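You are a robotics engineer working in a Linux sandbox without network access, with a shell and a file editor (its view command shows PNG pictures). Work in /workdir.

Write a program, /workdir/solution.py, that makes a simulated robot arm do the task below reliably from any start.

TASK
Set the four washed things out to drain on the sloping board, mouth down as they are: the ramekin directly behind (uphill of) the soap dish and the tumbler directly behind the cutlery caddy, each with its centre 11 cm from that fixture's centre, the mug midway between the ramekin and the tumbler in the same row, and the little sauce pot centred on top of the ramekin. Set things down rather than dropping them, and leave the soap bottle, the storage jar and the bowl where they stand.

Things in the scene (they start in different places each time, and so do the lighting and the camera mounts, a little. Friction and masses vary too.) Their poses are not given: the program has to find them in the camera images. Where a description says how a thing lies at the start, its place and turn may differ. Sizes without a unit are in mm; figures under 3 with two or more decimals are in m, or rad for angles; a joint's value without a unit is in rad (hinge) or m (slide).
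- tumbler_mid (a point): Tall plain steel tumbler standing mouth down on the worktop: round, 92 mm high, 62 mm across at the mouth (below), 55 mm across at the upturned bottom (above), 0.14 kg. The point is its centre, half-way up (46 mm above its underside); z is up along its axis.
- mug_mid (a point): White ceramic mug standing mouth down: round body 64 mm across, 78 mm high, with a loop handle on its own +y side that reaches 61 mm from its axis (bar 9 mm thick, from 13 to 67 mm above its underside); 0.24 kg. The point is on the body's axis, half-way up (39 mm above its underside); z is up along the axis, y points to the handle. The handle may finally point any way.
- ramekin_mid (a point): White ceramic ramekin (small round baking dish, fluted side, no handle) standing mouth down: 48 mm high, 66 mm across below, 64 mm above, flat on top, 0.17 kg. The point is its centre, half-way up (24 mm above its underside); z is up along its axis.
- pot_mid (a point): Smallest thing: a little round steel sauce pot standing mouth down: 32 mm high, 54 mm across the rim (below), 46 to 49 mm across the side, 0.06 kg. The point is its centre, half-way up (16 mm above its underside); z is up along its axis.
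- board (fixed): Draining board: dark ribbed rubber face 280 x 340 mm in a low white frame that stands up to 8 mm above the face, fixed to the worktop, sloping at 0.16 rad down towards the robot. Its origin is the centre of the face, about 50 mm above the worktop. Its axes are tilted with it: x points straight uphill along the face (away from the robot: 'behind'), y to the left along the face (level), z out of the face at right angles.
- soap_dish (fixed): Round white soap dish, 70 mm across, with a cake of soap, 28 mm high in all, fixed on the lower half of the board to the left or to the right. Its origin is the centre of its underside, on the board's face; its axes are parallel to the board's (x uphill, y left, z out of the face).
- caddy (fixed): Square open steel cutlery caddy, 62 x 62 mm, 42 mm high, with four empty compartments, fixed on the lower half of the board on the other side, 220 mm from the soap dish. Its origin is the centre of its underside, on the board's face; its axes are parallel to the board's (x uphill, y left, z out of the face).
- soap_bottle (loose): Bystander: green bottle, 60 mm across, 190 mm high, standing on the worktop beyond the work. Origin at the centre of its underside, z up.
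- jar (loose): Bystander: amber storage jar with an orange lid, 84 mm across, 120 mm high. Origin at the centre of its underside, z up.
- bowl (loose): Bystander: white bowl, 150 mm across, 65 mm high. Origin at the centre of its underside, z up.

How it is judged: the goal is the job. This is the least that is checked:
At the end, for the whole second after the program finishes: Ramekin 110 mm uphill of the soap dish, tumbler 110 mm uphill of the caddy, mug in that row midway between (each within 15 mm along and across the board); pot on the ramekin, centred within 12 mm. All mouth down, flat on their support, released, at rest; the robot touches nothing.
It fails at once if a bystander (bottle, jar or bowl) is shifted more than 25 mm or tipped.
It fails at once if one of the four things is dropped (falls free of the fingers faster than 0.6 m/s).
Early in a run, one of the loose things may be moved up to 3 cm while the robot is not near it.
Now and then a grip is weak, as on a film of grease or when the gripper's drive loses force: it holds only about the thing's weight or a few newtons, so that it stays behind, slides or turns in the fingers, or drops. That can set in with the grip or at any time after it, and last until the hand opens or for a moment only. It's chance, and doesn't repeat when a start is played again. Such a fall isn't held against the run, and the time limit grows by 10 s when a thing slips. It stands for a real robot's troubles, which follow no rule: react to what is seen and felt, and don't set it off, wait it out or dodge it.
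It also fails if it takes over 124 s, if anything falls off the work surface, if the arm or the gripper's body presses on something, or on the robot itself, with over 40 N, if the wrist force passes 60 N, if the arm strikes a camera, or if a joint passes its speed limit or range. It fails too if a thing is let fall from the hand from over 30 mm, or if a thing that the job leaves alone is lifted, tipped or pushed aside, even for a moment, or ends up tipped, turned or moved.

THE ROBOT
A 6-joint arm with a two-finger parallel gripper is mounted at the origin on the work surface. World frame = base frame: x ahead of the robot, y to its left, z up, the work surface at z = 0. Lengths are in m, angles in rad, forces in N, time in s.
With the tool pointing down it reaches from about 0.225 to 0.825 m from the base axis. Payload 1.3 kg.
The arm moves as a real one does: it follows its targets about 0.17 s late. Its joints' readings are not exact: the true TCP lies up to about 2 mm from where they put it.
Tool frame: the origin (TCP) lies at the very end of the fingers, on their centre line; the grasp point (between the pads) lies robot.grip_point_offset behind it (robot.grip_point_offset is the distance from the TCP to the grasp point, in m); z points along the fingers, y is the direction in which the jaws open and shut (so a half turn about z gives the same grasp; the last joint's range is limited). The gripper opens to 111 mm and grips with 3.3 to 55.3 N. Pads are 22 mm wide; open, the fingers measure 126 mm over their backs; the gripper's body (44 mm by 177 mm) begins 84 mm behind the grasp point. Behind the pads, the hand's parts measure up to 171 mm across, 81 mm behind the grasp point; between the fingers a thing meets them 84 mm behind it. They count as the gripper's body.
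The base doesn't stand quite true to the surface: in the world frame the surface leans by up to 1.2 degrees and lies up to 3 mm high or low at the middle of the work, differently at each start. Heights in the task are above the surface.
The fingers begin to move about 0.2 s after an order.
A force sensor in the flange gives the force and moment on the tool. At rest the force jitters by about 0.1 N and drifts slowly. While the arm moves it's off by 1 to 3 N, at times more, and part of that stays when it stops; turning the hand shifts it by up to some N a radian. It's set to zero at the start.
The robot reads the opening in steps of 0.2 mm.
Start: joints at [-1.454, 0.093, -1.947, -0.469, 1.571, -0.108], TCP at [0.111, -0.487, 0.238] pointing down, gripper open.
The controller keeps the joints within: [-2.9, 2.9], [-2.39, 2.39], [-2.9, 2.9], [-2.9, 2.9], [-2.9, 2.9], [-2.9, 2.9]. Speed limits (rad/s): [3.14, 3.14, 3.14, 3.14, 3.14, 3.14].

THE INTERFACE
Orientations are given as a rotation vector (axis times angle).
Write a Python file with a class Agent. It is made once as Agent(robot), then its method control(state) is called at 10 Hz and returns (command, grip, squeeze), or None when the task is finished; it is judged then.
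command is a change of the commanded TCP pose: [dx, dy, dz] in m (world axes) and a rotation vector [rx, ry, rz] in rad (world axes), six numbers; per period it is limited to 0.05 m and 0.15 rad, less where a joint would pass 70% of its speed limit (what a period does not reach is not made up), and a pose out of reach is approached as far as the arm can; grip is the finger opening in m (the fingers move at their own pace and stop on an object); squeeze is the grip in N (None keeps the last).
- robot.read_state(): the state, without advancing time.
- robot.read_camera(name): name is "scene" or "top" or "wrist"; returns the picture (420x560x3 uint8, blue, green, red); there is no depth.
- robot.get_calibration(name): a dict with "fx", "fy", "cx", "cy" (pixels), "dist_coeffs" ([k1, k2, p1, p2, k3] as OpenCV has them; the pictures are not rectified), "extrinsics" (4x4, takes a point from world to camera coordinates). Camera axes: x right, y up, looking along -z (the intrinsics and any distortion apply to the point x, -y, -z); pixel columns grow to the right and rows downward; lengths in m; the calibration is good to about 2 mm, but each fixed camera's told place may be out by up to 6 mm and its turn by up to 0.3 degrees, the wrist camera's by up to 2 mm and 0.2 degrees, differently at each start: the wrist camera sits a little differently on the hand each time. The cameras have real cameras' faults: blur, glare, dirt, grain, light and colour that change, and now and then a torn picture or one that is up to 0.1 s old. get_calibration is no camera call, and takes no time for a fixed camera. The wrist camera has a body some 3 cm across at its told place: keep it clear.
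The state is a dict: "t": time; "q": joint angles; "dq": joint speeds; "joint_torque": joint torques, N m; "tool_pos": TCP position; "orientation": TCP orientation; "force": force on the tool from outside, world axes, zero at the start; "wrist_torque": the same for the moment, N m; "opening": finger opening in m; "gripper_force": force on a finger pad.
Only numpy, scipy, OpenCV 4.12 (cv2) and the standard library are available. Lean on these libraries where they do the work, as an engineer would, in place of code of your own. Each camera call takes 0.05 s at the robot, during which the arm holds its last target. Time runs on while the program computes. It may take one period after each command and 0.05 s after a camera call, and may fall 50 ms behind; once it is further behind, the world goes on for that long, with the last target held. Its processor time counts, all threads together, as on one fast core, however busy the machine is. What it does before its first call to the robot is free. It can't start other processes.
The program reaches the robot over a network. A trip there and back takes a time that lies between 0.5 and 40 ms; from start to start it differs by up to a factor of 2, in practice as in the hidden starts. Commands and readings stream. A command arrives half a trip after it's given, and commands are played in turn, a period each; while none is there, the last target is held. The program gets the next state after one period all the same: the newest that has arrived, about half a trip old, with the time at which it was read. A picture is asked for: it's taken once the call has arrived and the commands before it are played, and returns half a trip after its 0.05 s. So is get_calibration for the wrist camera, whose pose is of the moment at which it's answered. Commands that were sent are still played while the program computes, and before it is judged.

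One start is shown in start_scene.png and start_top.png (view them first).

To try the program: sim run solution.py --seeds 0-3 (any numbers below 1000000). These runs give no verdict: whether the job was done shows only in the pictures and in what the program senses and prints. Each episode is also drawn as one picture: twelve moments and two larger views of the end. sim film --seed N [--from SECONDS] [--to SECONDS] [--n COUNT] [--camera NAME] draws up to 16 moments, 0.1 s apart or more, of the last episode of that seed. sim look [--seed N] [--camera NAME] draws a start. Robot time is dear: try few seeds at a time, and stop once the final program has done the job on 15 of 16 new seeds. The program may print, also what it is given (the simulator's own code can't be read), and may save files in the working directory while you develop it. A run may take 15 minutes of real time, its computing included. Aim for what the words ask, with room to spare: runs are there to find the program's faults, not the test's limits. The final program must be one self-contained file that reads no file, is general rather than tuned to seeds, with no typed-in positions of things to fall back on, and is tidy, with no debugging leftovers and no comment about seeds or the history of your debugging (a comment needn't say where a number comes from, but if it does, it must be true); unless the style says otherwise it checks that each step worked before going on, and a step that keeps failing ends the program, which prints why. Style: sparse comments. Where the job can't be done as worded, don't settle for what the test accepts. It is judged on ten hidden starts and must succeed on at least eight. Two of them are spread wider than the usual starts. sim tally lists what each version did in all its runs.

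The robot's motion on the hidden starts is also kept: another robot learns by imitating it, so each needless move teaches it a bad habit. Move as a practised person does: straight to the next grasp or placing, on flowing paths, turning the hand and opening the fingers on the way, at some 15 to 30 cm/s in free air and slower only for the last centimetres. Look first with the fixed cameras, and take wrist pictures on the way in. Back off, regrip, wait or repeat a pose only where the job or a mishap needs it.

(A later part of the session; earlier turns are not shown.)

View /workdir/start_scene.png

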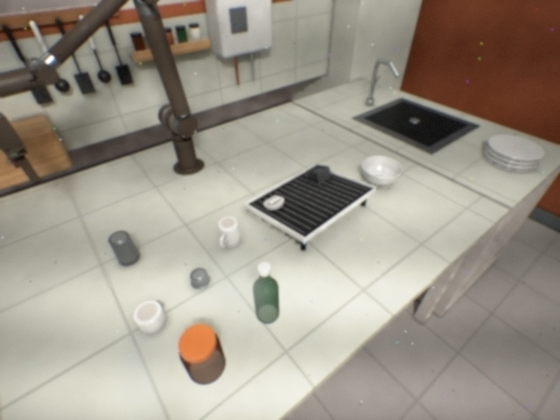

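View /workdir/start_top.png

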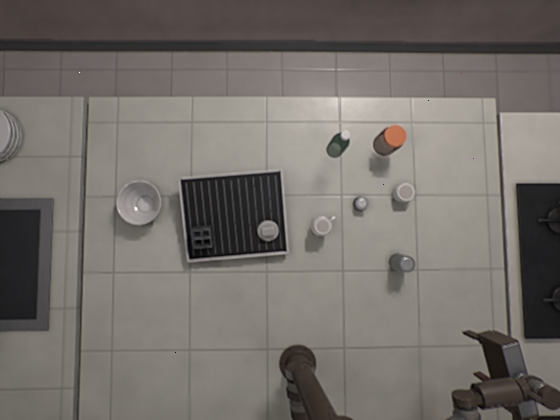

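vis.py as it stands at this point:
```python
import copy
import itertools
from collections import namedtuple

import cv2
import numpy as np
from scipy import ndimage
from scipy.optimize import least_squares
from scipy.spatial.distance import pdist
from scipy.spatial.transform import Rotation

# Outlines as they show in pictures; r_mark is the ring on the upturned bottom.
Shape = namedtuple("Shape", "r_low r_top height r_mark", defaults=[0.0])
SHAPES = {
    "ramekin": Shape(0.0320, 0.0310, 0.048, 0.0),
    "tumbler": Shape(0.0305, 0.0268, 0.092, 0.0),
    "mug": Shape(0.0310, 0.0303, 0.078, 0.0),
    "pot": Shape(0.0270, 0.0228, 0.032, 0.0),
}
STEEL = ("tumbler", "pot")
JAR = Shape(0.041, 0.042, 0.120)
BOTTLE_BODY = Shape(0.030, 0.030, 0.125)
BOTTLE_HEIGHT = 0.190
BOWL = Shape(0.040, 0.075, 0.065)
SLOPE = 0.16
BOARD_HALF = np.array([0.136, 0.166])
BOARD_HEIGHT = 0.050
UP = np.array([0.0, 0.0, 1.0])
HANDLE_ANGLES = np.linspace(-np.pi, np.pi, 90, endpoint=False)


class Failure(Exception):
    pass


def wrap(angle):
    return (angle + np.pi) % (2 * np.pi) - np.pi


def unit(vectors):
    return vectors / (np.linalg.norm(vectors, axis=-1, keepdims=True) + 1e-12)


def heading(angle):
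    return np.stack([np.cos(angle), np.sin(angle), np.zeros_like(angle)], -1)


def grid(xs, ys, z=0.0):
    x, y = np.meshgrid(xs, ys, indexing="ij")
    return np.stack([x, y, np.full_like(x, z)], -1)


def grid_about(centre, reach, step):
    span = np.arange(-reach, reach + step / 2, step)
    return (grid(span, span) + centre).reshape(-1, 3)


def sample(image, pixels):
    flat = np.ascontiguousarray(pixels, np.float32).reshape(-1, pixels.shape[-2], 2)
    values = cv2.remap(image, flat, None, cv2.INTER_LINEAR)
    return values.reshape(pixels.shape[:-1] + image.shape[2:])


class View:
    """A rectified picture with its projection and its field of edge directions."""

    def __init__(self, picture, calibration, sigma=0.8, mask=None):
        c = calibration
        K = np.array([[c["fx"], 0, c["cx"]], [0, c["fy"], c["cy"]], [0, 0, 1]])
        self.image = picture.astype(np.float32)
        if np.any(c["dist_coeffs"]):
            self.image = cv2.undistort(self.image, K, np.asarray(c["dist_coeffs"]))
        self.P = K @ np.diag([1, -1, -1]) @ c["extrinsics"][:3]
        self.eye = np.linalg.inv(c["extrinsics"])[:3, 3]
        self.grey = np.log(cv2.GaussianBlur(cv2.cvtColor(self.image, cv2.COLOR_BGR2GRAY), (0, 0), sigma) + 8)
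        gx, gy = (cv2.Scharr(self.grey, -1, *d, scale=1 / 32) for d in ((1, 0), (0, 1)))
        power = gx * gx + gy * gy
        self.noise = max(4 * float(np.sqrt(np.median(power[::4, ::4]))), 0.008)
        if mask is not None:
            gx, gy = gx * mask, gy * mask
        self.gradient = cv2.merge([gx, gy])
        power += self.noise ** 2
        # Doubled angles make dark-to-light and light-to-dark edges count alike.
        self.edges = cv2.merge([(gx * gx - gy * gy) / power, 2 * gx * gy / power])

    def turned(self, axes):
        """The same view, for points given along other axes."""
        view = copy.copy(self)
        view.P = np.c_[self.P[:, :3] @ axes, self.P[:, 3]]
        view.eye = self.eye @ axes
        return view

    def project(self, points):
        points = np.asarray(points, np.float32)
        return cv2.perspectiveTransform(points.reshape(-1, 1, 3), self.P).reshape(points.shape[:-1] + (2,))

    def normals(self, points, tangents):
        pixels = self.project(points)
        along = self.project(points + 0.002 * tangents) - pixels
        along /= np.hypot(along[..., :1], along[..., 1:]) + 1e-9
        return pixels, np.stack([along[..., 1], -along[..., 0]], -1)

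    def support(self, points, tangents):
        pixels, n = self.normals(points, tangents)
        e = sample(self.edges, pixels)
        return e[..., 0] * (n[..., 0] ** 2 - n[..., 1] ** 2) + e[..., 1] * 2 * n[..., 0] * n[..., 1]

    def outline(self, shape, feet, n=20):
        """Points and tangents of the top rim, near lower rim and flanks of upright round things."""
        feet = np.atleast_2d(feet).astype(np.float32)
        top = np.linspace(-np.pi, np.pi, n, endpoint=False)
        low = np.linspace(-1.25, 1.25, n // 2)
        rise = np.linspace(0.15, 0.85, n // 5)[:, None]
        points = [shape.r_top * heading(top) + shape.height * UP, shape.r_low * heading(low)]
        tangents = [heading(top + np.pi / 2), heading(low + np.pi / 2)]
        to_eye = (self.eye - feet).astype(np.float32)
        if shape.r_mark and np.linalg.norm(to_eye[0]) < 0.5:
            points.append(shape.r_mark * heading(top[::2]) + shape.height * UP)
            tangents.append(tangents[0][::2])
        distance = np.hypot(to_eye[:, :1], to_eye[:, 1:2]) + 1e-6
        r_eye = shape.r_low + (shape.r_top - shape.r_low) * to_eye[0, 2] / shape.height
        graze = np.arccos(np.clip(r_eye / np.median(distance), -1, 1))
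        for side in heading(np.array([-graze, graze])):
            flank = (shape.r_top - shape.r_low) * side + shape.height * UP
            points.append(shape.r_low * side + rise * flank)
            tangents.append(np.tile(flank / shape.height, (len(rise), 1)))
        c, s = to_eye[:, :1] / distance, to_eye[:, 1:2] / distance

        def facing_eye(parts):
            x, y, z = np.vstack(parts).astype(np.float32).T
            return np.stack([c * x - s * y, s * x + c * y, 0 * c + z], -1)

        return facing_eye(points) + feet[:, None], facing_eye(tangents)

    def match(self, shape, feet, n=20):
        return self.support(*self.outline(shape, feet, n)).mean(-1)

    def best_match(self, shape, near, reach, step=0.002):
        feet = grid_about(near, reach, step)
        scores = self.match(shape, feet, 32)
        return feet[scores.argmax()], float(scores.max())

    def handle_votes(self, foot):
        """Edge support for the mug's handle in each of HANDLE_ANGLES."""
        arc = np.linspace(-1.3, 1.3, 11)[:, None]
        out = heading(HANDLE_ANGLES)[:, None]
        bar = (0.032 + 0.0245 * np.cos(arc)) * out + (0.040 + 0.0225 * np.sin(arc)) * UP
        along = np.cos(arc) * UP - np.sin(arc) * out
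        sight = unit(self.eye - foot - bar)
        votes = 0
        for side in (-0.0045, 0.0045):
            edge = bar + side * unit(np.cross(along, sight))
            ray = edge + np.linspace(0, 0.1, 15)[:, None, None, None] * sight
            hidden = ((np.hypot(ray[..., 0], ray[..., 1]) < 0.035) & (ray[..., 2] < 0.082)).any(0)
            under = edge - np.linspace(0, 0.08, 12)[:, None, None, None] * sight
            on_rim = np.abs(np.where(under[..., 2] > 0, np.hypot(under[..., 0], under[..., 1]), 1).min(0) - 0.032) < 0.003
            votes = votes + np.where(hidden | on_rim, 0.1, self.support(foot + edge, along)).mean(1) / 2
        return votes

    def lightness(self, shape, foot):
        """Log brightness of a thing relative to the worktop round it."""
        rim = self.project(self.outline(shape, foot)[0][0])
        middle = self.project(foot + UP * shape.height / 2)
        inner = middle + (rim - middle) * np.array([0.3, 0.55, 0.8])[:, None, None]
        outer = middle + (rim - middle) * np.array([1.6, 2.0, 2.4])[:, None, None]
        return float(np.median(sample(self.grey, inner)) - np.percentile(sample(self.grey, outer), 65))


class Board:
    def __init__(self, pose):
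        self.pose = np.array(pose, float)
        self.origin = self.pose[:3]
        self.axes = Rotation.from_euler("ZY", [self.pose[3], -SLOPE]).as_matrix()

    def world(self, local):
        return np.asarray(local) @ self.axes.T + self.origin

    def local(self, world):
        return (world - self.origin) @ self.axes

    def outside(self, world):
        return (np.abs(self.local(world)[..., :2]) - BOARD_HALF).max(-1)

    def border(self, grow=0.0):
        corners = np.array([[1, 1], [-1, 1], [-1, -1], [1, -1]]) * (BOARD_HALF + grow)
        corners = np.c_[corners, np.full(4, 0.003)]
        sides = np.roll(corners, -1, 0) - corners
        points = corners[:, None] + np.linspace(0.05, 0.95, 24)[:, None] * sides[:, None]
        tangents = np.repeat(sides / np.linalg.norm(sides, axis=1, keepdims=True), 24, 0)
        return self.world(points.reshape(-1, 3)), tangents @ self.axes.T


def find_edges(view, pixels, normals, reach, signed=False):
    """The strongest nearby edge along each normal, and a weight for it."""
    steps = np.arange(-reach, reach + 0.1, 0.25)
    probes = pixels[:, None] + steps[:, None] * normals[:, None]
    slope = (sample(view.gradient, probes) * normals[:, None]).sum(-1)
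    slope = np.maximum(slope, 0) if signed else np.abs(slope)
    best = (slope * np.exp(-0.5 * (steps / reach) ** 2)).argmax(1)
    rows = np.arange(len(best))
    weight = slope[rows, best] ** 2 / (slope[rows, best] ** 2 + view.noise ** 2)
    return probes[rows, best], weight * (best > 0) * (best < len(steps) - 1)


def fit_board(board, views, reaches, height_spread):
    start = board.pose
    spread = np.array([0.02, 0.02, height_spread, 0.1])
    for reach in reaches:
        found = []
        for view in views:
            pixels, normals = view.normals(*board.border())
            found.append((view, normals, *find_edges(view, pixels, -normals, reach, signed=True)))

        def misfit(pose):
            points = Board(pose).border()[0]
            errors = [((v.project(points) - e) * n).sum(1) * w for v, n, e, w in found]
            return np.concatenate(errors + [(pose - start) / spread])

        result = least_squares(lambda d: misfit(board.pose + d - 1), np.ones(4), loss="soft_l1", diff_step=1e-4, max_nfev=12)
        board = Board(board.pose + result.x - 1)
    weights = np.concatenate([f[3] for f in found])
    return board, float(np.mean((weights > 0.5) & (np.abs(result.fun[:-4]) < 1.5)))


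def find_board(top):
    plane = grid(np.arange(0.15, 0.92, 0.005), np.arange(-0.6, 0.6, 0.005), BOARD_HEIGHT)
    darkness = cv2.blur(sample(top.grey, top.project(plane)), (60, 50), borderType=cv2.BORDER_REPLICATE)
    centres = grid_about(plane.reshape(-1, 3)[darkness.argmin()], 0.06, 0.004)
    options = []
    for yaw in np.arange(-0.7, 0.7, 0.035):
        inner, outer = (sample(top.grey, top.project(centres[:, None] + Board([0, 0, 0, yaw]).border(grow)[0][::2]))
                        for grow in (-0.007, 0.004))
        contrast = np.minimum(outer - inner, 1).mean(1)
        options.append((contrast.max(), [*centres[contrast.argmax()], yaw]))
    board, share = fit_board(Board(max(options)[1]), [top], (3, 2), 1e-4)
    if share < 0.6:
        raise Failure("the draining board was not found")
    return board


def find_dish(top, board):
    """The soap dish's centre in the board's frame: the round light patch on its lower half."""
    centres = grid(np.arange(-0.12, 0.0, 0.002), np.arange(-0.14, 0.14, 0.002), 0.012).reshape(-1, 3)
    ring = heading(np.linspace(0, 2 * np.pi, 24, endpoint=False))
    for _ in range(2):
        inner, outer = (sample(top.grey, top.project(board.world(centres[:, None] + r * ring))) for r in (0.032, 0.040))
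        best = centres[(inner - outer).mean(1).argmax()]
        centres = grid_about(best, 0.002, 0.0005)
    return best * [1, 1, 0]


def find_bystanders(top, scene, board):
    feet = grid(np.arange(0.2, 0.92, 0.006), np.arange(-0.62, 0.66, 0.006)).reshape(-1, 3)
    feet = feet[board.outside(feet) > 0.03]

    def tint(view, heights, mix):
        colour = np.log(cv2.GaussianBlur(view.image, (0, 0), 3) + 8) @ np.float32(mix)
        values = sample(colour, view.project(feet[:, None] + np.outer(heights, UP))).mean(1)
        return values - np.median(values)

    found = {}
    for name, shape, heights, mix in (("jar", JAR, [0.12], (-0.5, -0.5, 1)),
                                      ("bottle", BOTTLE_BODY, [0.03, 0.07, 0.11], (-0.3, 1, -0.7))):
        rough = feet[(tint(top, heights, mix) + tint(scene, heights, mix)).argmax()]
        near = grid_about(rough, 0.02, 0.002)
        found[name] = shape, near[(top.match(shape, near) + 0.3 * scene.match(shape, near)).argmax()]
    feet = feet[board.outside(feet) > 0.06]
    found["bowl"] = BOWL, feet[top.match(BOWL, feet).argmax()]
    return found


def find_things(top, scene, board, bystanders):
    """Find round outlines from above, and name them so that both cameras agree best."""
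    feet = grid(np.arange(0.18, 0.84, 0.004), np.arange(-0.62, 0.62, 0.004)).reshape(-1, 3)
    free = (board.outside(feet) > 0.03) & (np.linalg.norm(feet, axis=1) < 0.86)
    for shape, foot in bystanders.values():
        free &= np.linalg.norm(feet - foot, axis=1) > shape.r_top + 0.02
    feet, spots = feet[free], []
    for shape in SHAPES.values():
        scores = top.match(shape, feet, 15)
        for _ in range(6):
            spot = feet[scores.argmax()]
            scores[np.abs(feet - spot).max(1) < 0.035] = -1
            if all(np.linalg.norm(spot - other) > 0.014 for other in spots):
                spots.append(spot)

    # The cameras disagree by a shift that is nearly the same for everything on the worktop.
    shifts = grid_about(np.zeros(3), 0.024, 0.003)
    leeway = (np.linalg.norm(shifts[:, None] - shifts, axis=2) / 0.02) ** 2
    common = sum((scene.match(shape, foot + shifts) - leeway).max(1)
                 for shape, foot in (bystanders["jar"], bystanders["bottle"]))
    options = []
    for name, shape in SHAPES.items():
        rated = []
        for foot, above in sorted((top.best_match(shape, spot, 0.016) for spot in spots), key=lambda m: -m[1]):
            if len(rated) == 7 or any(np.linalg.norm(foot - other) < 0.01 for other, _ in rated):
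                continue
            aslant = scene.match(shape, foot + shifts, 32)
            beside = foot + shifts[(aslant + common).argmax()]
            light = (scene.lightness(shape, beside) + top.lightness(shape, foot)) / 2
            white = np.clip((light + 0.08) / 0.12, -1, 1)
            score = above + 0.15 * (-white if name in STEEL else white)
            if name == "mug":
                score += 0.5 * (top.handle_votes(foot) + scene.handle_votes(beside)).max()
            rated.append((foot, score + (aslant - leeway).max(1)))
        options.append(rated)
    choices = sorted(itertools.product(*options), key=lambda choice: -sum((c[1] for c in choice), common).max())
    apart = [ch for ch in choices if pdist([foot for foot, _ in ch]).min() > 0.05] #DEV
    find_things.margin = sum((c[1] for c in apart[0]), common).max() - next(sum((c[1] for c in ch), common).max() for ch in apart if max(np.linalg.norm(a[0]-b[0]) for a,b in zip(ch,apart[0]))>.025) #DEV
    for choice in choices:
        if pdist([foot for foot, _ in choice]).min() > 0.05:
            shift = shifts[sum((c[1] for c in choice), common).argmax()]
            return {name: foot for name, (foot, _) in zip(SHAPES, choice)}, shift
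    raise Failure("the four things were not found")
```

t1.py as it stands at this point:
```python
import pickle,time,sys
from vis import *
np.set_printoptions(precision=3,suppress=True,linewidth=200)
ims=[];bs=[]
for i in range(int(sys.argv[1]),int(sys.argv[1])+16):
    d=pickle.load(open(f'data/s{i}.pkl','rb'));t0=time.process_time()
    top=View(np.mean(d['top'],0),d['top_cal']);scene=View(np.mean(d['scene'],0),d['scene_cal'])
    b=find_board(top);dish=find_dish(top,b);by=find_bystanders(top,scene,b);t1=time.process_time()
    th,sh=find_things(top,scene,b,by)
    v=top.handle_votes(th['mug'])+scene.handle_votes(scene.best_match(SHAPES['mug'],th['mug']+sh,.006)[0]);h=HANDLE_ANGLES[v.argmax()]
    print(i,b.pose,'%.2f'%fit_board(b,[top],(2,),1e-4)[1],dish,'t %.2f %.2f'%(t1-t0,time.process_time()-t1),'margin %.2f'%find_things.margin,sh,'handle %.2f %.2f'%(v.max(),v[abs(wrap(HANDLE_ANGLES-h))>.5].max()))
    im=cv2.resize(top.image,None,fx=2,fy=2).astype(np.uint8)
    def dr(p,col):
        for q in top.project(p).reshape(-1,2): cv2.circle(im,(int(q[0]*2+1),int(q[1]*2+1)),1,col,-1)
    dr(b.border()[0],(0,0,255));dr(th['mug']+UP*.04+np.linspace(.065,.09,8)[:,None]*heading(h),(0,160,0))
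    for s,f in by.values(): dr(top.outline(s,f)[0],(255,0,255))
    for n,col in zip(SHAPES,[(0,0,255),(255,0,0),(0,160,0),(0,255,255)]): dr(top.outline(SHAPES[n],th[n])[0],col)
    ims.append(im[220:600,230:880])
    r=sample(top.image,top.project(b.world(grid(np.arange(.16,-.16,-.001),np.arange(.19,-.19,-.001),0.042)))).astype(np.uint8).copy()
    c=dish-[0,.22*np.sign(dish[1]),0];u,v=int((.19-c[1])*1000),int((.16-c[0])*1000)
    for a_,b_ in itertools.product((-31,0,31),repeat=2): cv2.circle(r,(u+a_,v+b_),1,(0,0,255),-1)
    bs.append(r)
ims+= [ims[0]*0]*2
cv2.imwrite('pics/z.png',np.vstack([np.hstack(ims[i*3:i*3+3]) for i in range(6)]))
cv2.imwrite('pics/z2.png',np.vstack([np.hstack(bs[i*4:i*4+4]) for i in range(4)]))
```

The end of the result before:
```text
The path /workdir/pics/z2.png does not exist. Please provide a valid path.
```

```bash
cd /workdir; python3 - <<'E'
s=open('vis.py').read()
s=s.replace("values = cv2.remap(image, flat, None, cv2.INTER_LINEAR)","values = np.concatenate([cv2.remap(image, flat[i:i + 30000], None, cv2.INTER_LINEAR)\n                             for i in range(0, len(flat), 30000)])")
open('vis.py','w').write(s)
E
OMP_NUM_THREADS=1 python3 t1.py 0
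```

```text
0 [ 0.534  0.22   0.05  -0.195] 1.00 [-0.061 -0.111  0.   ] t 0.29 0.57 margin 0.58 [-0.009 -0.003  0.   ] handle 0.67 0.21
1 [0.44  0.28  0.05  0.177] 1.00 [-0.058 -0.109  0.   ] t 0.32 0.69 margin 0.47 [ 0.012 -0.009  0.   ] handle 0.73 0.27
2 [ 0.522  0.088  0.05  -0.164] 1.00 [-0.059 -0.11   0.   ] t 0.31 0.66 margin 0.71 [-0.     0.003  0.   ] handle 1.03 0.26
3 [0.533 0.097 0.05  0.036] 1.00 [-0.06  -0.109  0.   ] t 0.31 0.67 margin 0.66 [ 0.003 -0.     0.   ] handle 0.92 0.29
4 [ 0.508  0.15   0.05  -0.17 ] 1.00 [-0.06 -0.11  0.  ] t 0.30 0.54 margin 0.75 [-0.003 -0.     0.   ] handle 0.72 0.38
5 [ 0.564  0.173  0.05  -0.094] 1.00 [-0.059  0.11   0.   ] t 0.23 0.45 margin 0.54 [ 0.009 -0.006  0.   ] handle 0.86 0.38
6 [ 0.572  0.213  0.05  -0.046] 1.00 [-0.059  0.111  0.   ] t 0.23 0.48 margin 0.58 [-0.     0.003  0.   ] handle 0.20 0.18
7 [ 0.576  0.213  0.05  -0.107] 1.00 [-0.059 -0.11   0.   ] t 0.23 0.49 margin 0.44 [-0.     0.003  0.   ] handle 0.32 0.23
8 [0.559 0.225 0.05  0.111] 1.00 [-0.059  0.111  0.   ] t 0.22 0.45 margin 0.55 [0.009 0.003 0.   ] handle 1.38 0.45
9 [0.55  0.117 0.05  0.11 ] 1.00 [-0.059  0.111  0.   ] t 0.21 0.65 margin 0.75 [-0.009 -0.     0.   ] handle 0.91 0.19
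10 [ 0.666  0.104  0.05  -0.145] 1.00 [-0.058 -0.11   0.   ] t 0.30 0.57 margin 0.65 [ 0.003 -0.     0.   ] handle 1.41 0.33
11 [ 0.596  0.168  0.05  -0.186] 1.00 [-0.058  0.111  0.   ] t 0.22 0.48 margin 0.19 [ 0.003 -0.003  0.   ] handle 0.52 0.24
12 [ 0.481  0.247  0.05  -0.132] 1.00 [-0.059 -0.109  0.   ] t 0.29 0.63 margin 0.31 [ 0.006 -0.003  0.   ] handle 1.07 0.30
13 [ 0.661  0.14   0.05  -0.096] 1.00 [-0.059 -0.109  0.   ] t 0.29 0.63 margin 0.09 [-0.    -0.003  0.   ] handle 0.53 0.33
14 [0.582 0.26  0.05  0.149] 1.00 [-0.058  0.112  0.   ] t 0.29 0.64 margin 0.55 [-0.003 -0.     0.   ] handle 0.61 0.29
15 [ 0.521  0.231  0.05  -0.182] 1.00 [-0.059  0.112  0.   ] t 0.27 0.56 margin 0.46 [ 0.009 -0.006  0.   ] handle 0.72 0.34
```

View /workdir/pics/z.png

View /workdir/pics/z2.png

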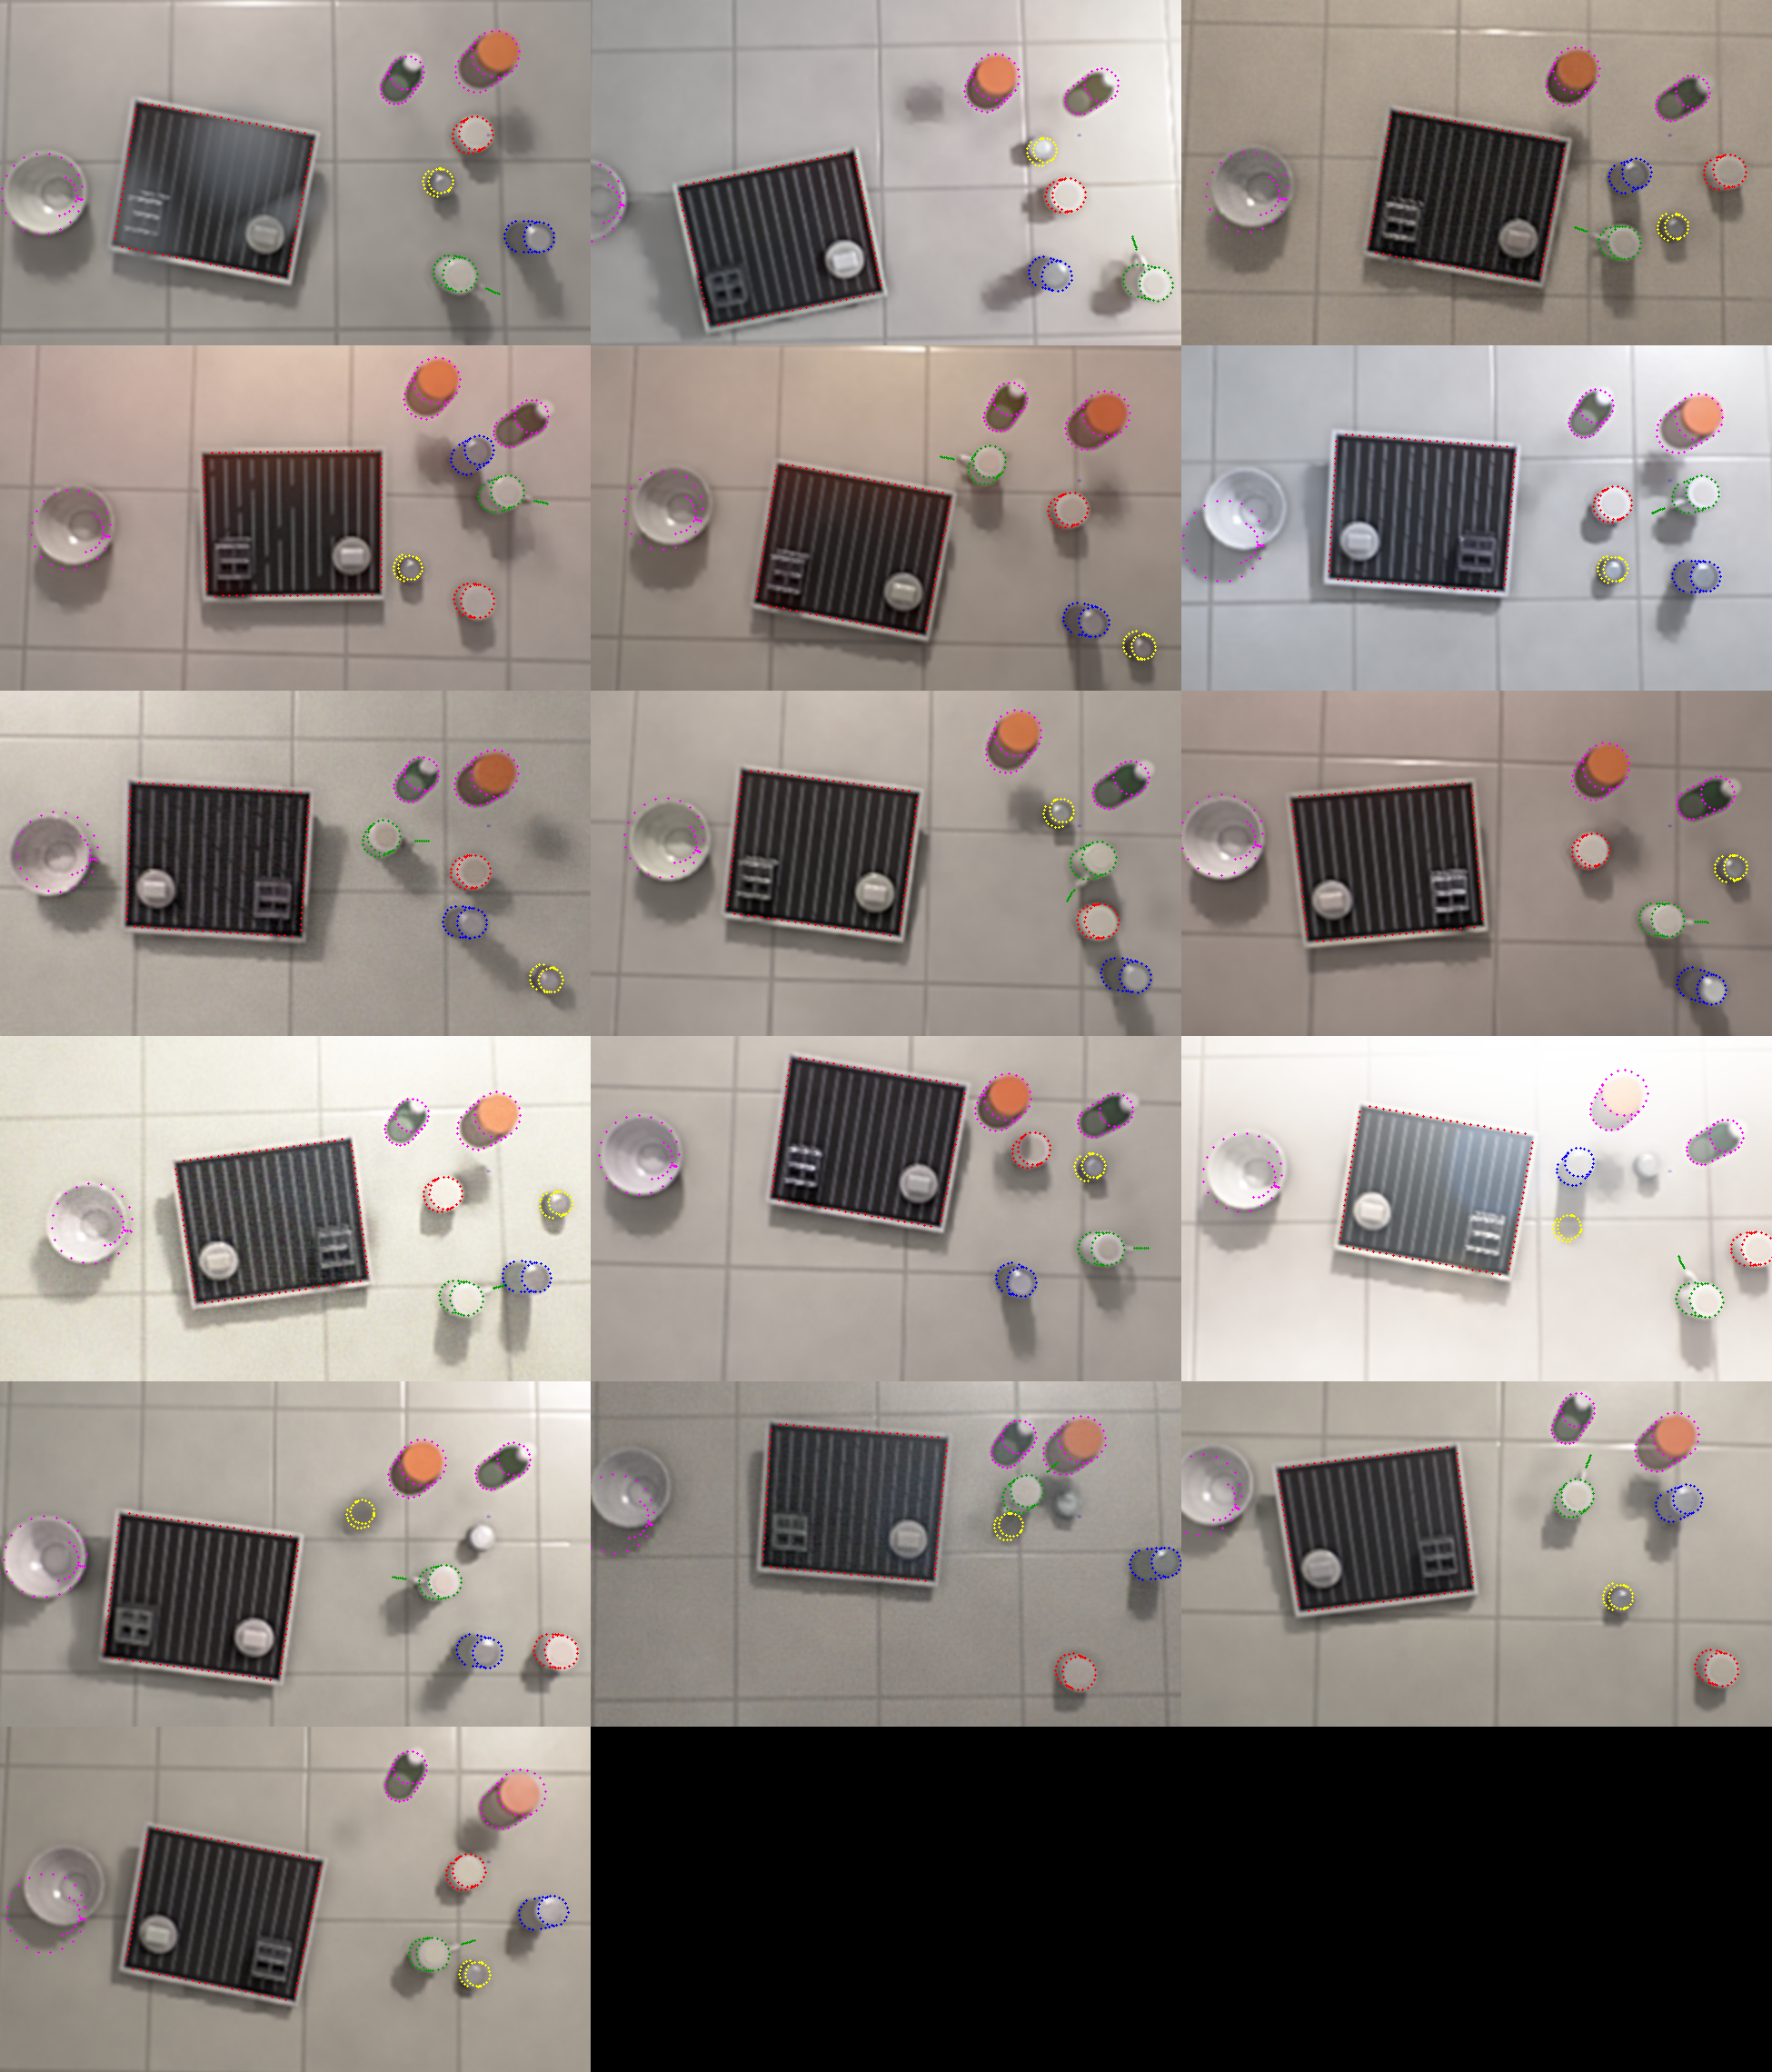

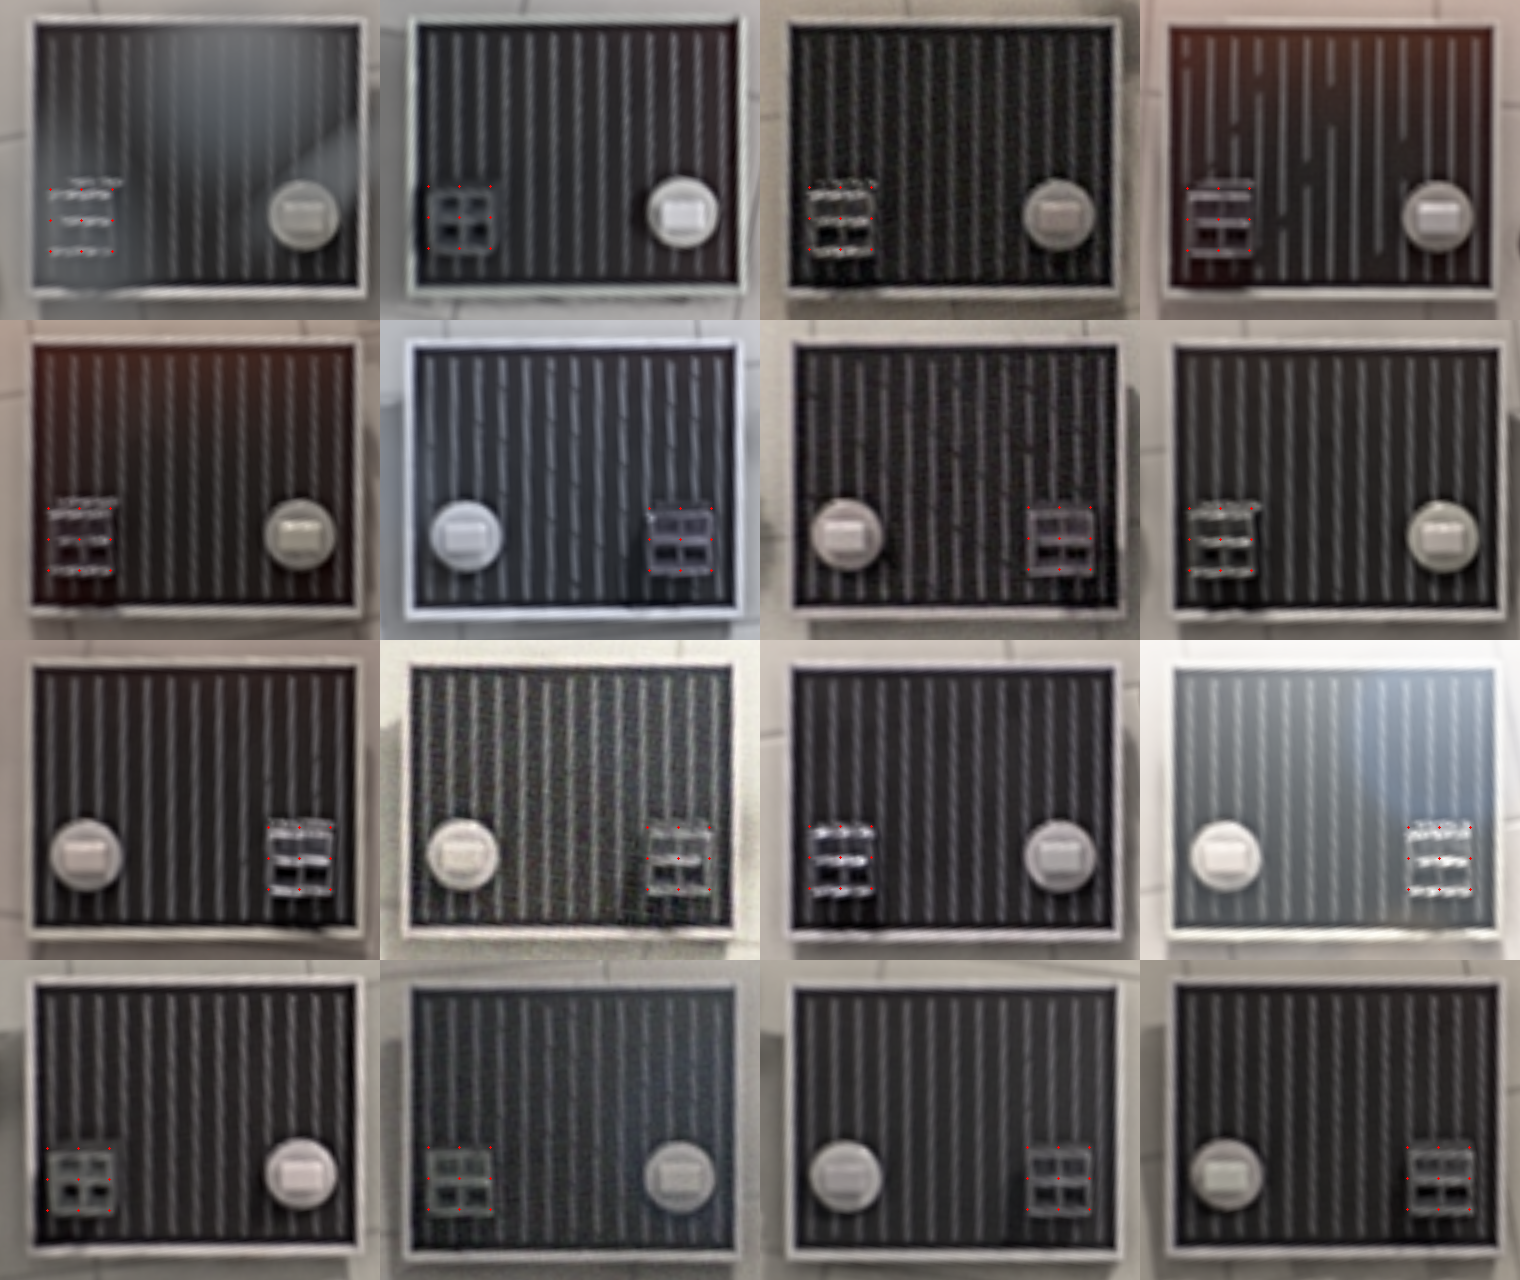

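```bash
cd /workdir; python3 - <<'E'
s=open('vis.py').read()
a=s.index('        if mask is not None');b=s.index('    def turned')
s=s[:a]+'''        self.gradient = cv2.merge([gx, gy])
        gain = 1 / (power + self.noise ** 2)
        if crisp:
            # A shadow's edge is soft: blurring it further hardly lessens its slope.
            broad = sum(cv2.GaussianBlur(g, (0, 0), crisp) ** 2 for g in (gx, gy))
            gain *= np.clip(1.3 - 1.5 * broad / (power + 1e-9), 0.15, 1)
        # Doubled angles make dark-to-light and light-to-dark edges count alike.
        self.edges = cv2.merge([(gx * gx - gy * gy) * gain, 2 * gx * gy * gain, np.zeros_like(gx)])

    def cover(self, solid):
        """Let what lies behind a convex solid count neither for nor against an outline."""
        hull = cv2.convexHull(self.project(solid).reshape(-1, 2).round().astype(np.int32))
        cv2.fillConvexPoly(self.edges, hull, (0, 0, 0.25))
        cv2.fillConvexPoly(self.gradient, hull, (0, 0))

'''+s[b:]
s=s.replace("sigma=0.8, mask=None","sigma=0.7, crisp=0.0")
s=s.replace("2 * n[..., 0] * n[..., 1]\n","2 * n[..., 0] * n[..., 1] + e[..., 2]\n")
s=s.replace('''    options = []
    for name, shape in SHAPES.items():''','''    for shape, foot in (bystanders["jar"], bystanders["bottle"]):
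        scene.cover(scene.outline(shape, foot + shifts[common.argmax()])[0])
    options = []
    for name, shape in SHAPES.items():''')
s=s.replace("score = above + 0.15 * (-white if name in STEEL else white)","score = above + WHITENESS[name] * white").replace('STEEL = ("tumbler", "pot")','WHITENESS = {"ramekin": 0.12, "mug": 0.12, "tumbler": -0.12, "pot": -0.03}')
s=s.replace("BOWL, feet[top.match(BOWL, feet).argmax()]","BOWL, feet[top.match(BOWL, feet).argmax()]").replace("Shape(0.040, 0.075, 0.065)","Shape(0.040, 0.073, 0.065)")
open('vis.py','w').write(s)
s=open('t1.py').read()
s=s.replace("d['top_cal'])","d['top_cal'],crisp=2.2)").replace("d['scene_cal'])","d['scene_cal'],crisp=3.)")
open('t1.py','w').write(s)
E
OMP_NUM_THREADS=1 python3 t1.py 0
```

View /workdir/pics/z.png

```text
0 [ 0.534  0.22   0.05  -0.195] 1.00 [-0.061 -0.111  0.   ] t 0.38 0.67 margin 0.79 [-0.009 -0.003  0.   ] handle 0.69 0.17
1 [0.44  0.28  0.05  0.177] 1.00 [-0.058 -0.109  0.   ] t 0.31 0.70 margin 0.55 [ 0.009 -0.009  0.   ] handle 0.69 0.16
2 [ 0.522  0.088  0.05  -0.163] 1.00 [-0.059 -0.11   0.   ] t 0.24 0.63 margin 0.47 [-0.003  0.003  0.   ] handle 1.03 0.23
3 [0.533 0.097 0.05  0.036] 1.00 [-0.06  -0.109  0.   ] t 0.27 0.53 margin 0.71 [0.003 0.003 0.   ] handle 0.97 0.34
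4 [ 0.508  0.15   0.05  -0.171] 1.00 [-0.059 -0.109  0.   ] t 0.23 0.51 margin 0.95 [-0.003 -0.     0.   ] handle 0.83 0.24
5 [ 0.564  0.173  0.05  -0.094] 1.00 [-0.059  0.11   0.   ] t 0.26 0.50 margin 0.74 [ 0.009 -0.006  0.   ] handle 0.92 0.28
6 [ 0.572  0.213  0.05  -0.047] 1.00 [-0.059  0.11   0.   ] t 0.23 0.58 margin 0.62 [-0.     0.003  0.   ] handle 0.35 0.17
7 [ 0.576  0.213  0.05  -0.107] 1.00 [-0.059 -0.11   0.   ] t 0.25 0.62 margin 0.52 [-0. -0.  0.] handle 0.30 0.16
8 [0.559 0.225 0.05  0.112] 1.00 [-0.058  0.111  0.   ] t 0.29 0.63 margin 0.44 [0.006 0.003 0.   ] handle 1.45 0.21
9 [0.55  0.117 0.05  0.11 ] 1.00 [-0.059  0.111  0.   ] t 0.30 0.68 margin 0.70 [-0.012 -0.     0.   ] handle 0.94 0.20
10 [ 0.666  0.104  0.05  -0.146] 1.00 [-0.058 -0.111  0.   ] t 0.25 0.62 margin 0.65 [0.003 0.003 0.   ] handle 1.39 0.27
11 [ 0.595  0.168  0.05  -0.186] 1.00 [-0.058  0.111  0.   ] t 0.24 0.62 margin 0.03 [-0.    -0.003  0.   ] handle 0.57 0.20
12 [ 0.481  0.247  0.05  -0.132] 1.00 [-0.059 -0.108  0.   ] t 0.32 0.59 margin 0.56 [-0.    -0.003  0.   ] handle 0.99 0.16
13 [ 0.661  0.14   0.05  -0.096] 1.00 [-0.059 -0.11   0.   ] t 0.25 0.64 margin 0.18 [-0.006 -0.003  0.   ] handle 0.40 0.30
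14 [0.582 0.26  0.05  0.149] 1.00 [-0.058  0.112  0.   ] t 0.31 0.62 margin 0.65 [-0.003 -0.     0.   ] handle 0.55 0.23
15 [ 0.521  0.23   0.05  -0.182] 1.00 [-0.059  0.112  0.   ] t 0.25 0.58 margin 0.52 [ 0.006 -0.006  0.   ] handle 0.70 0.25
```

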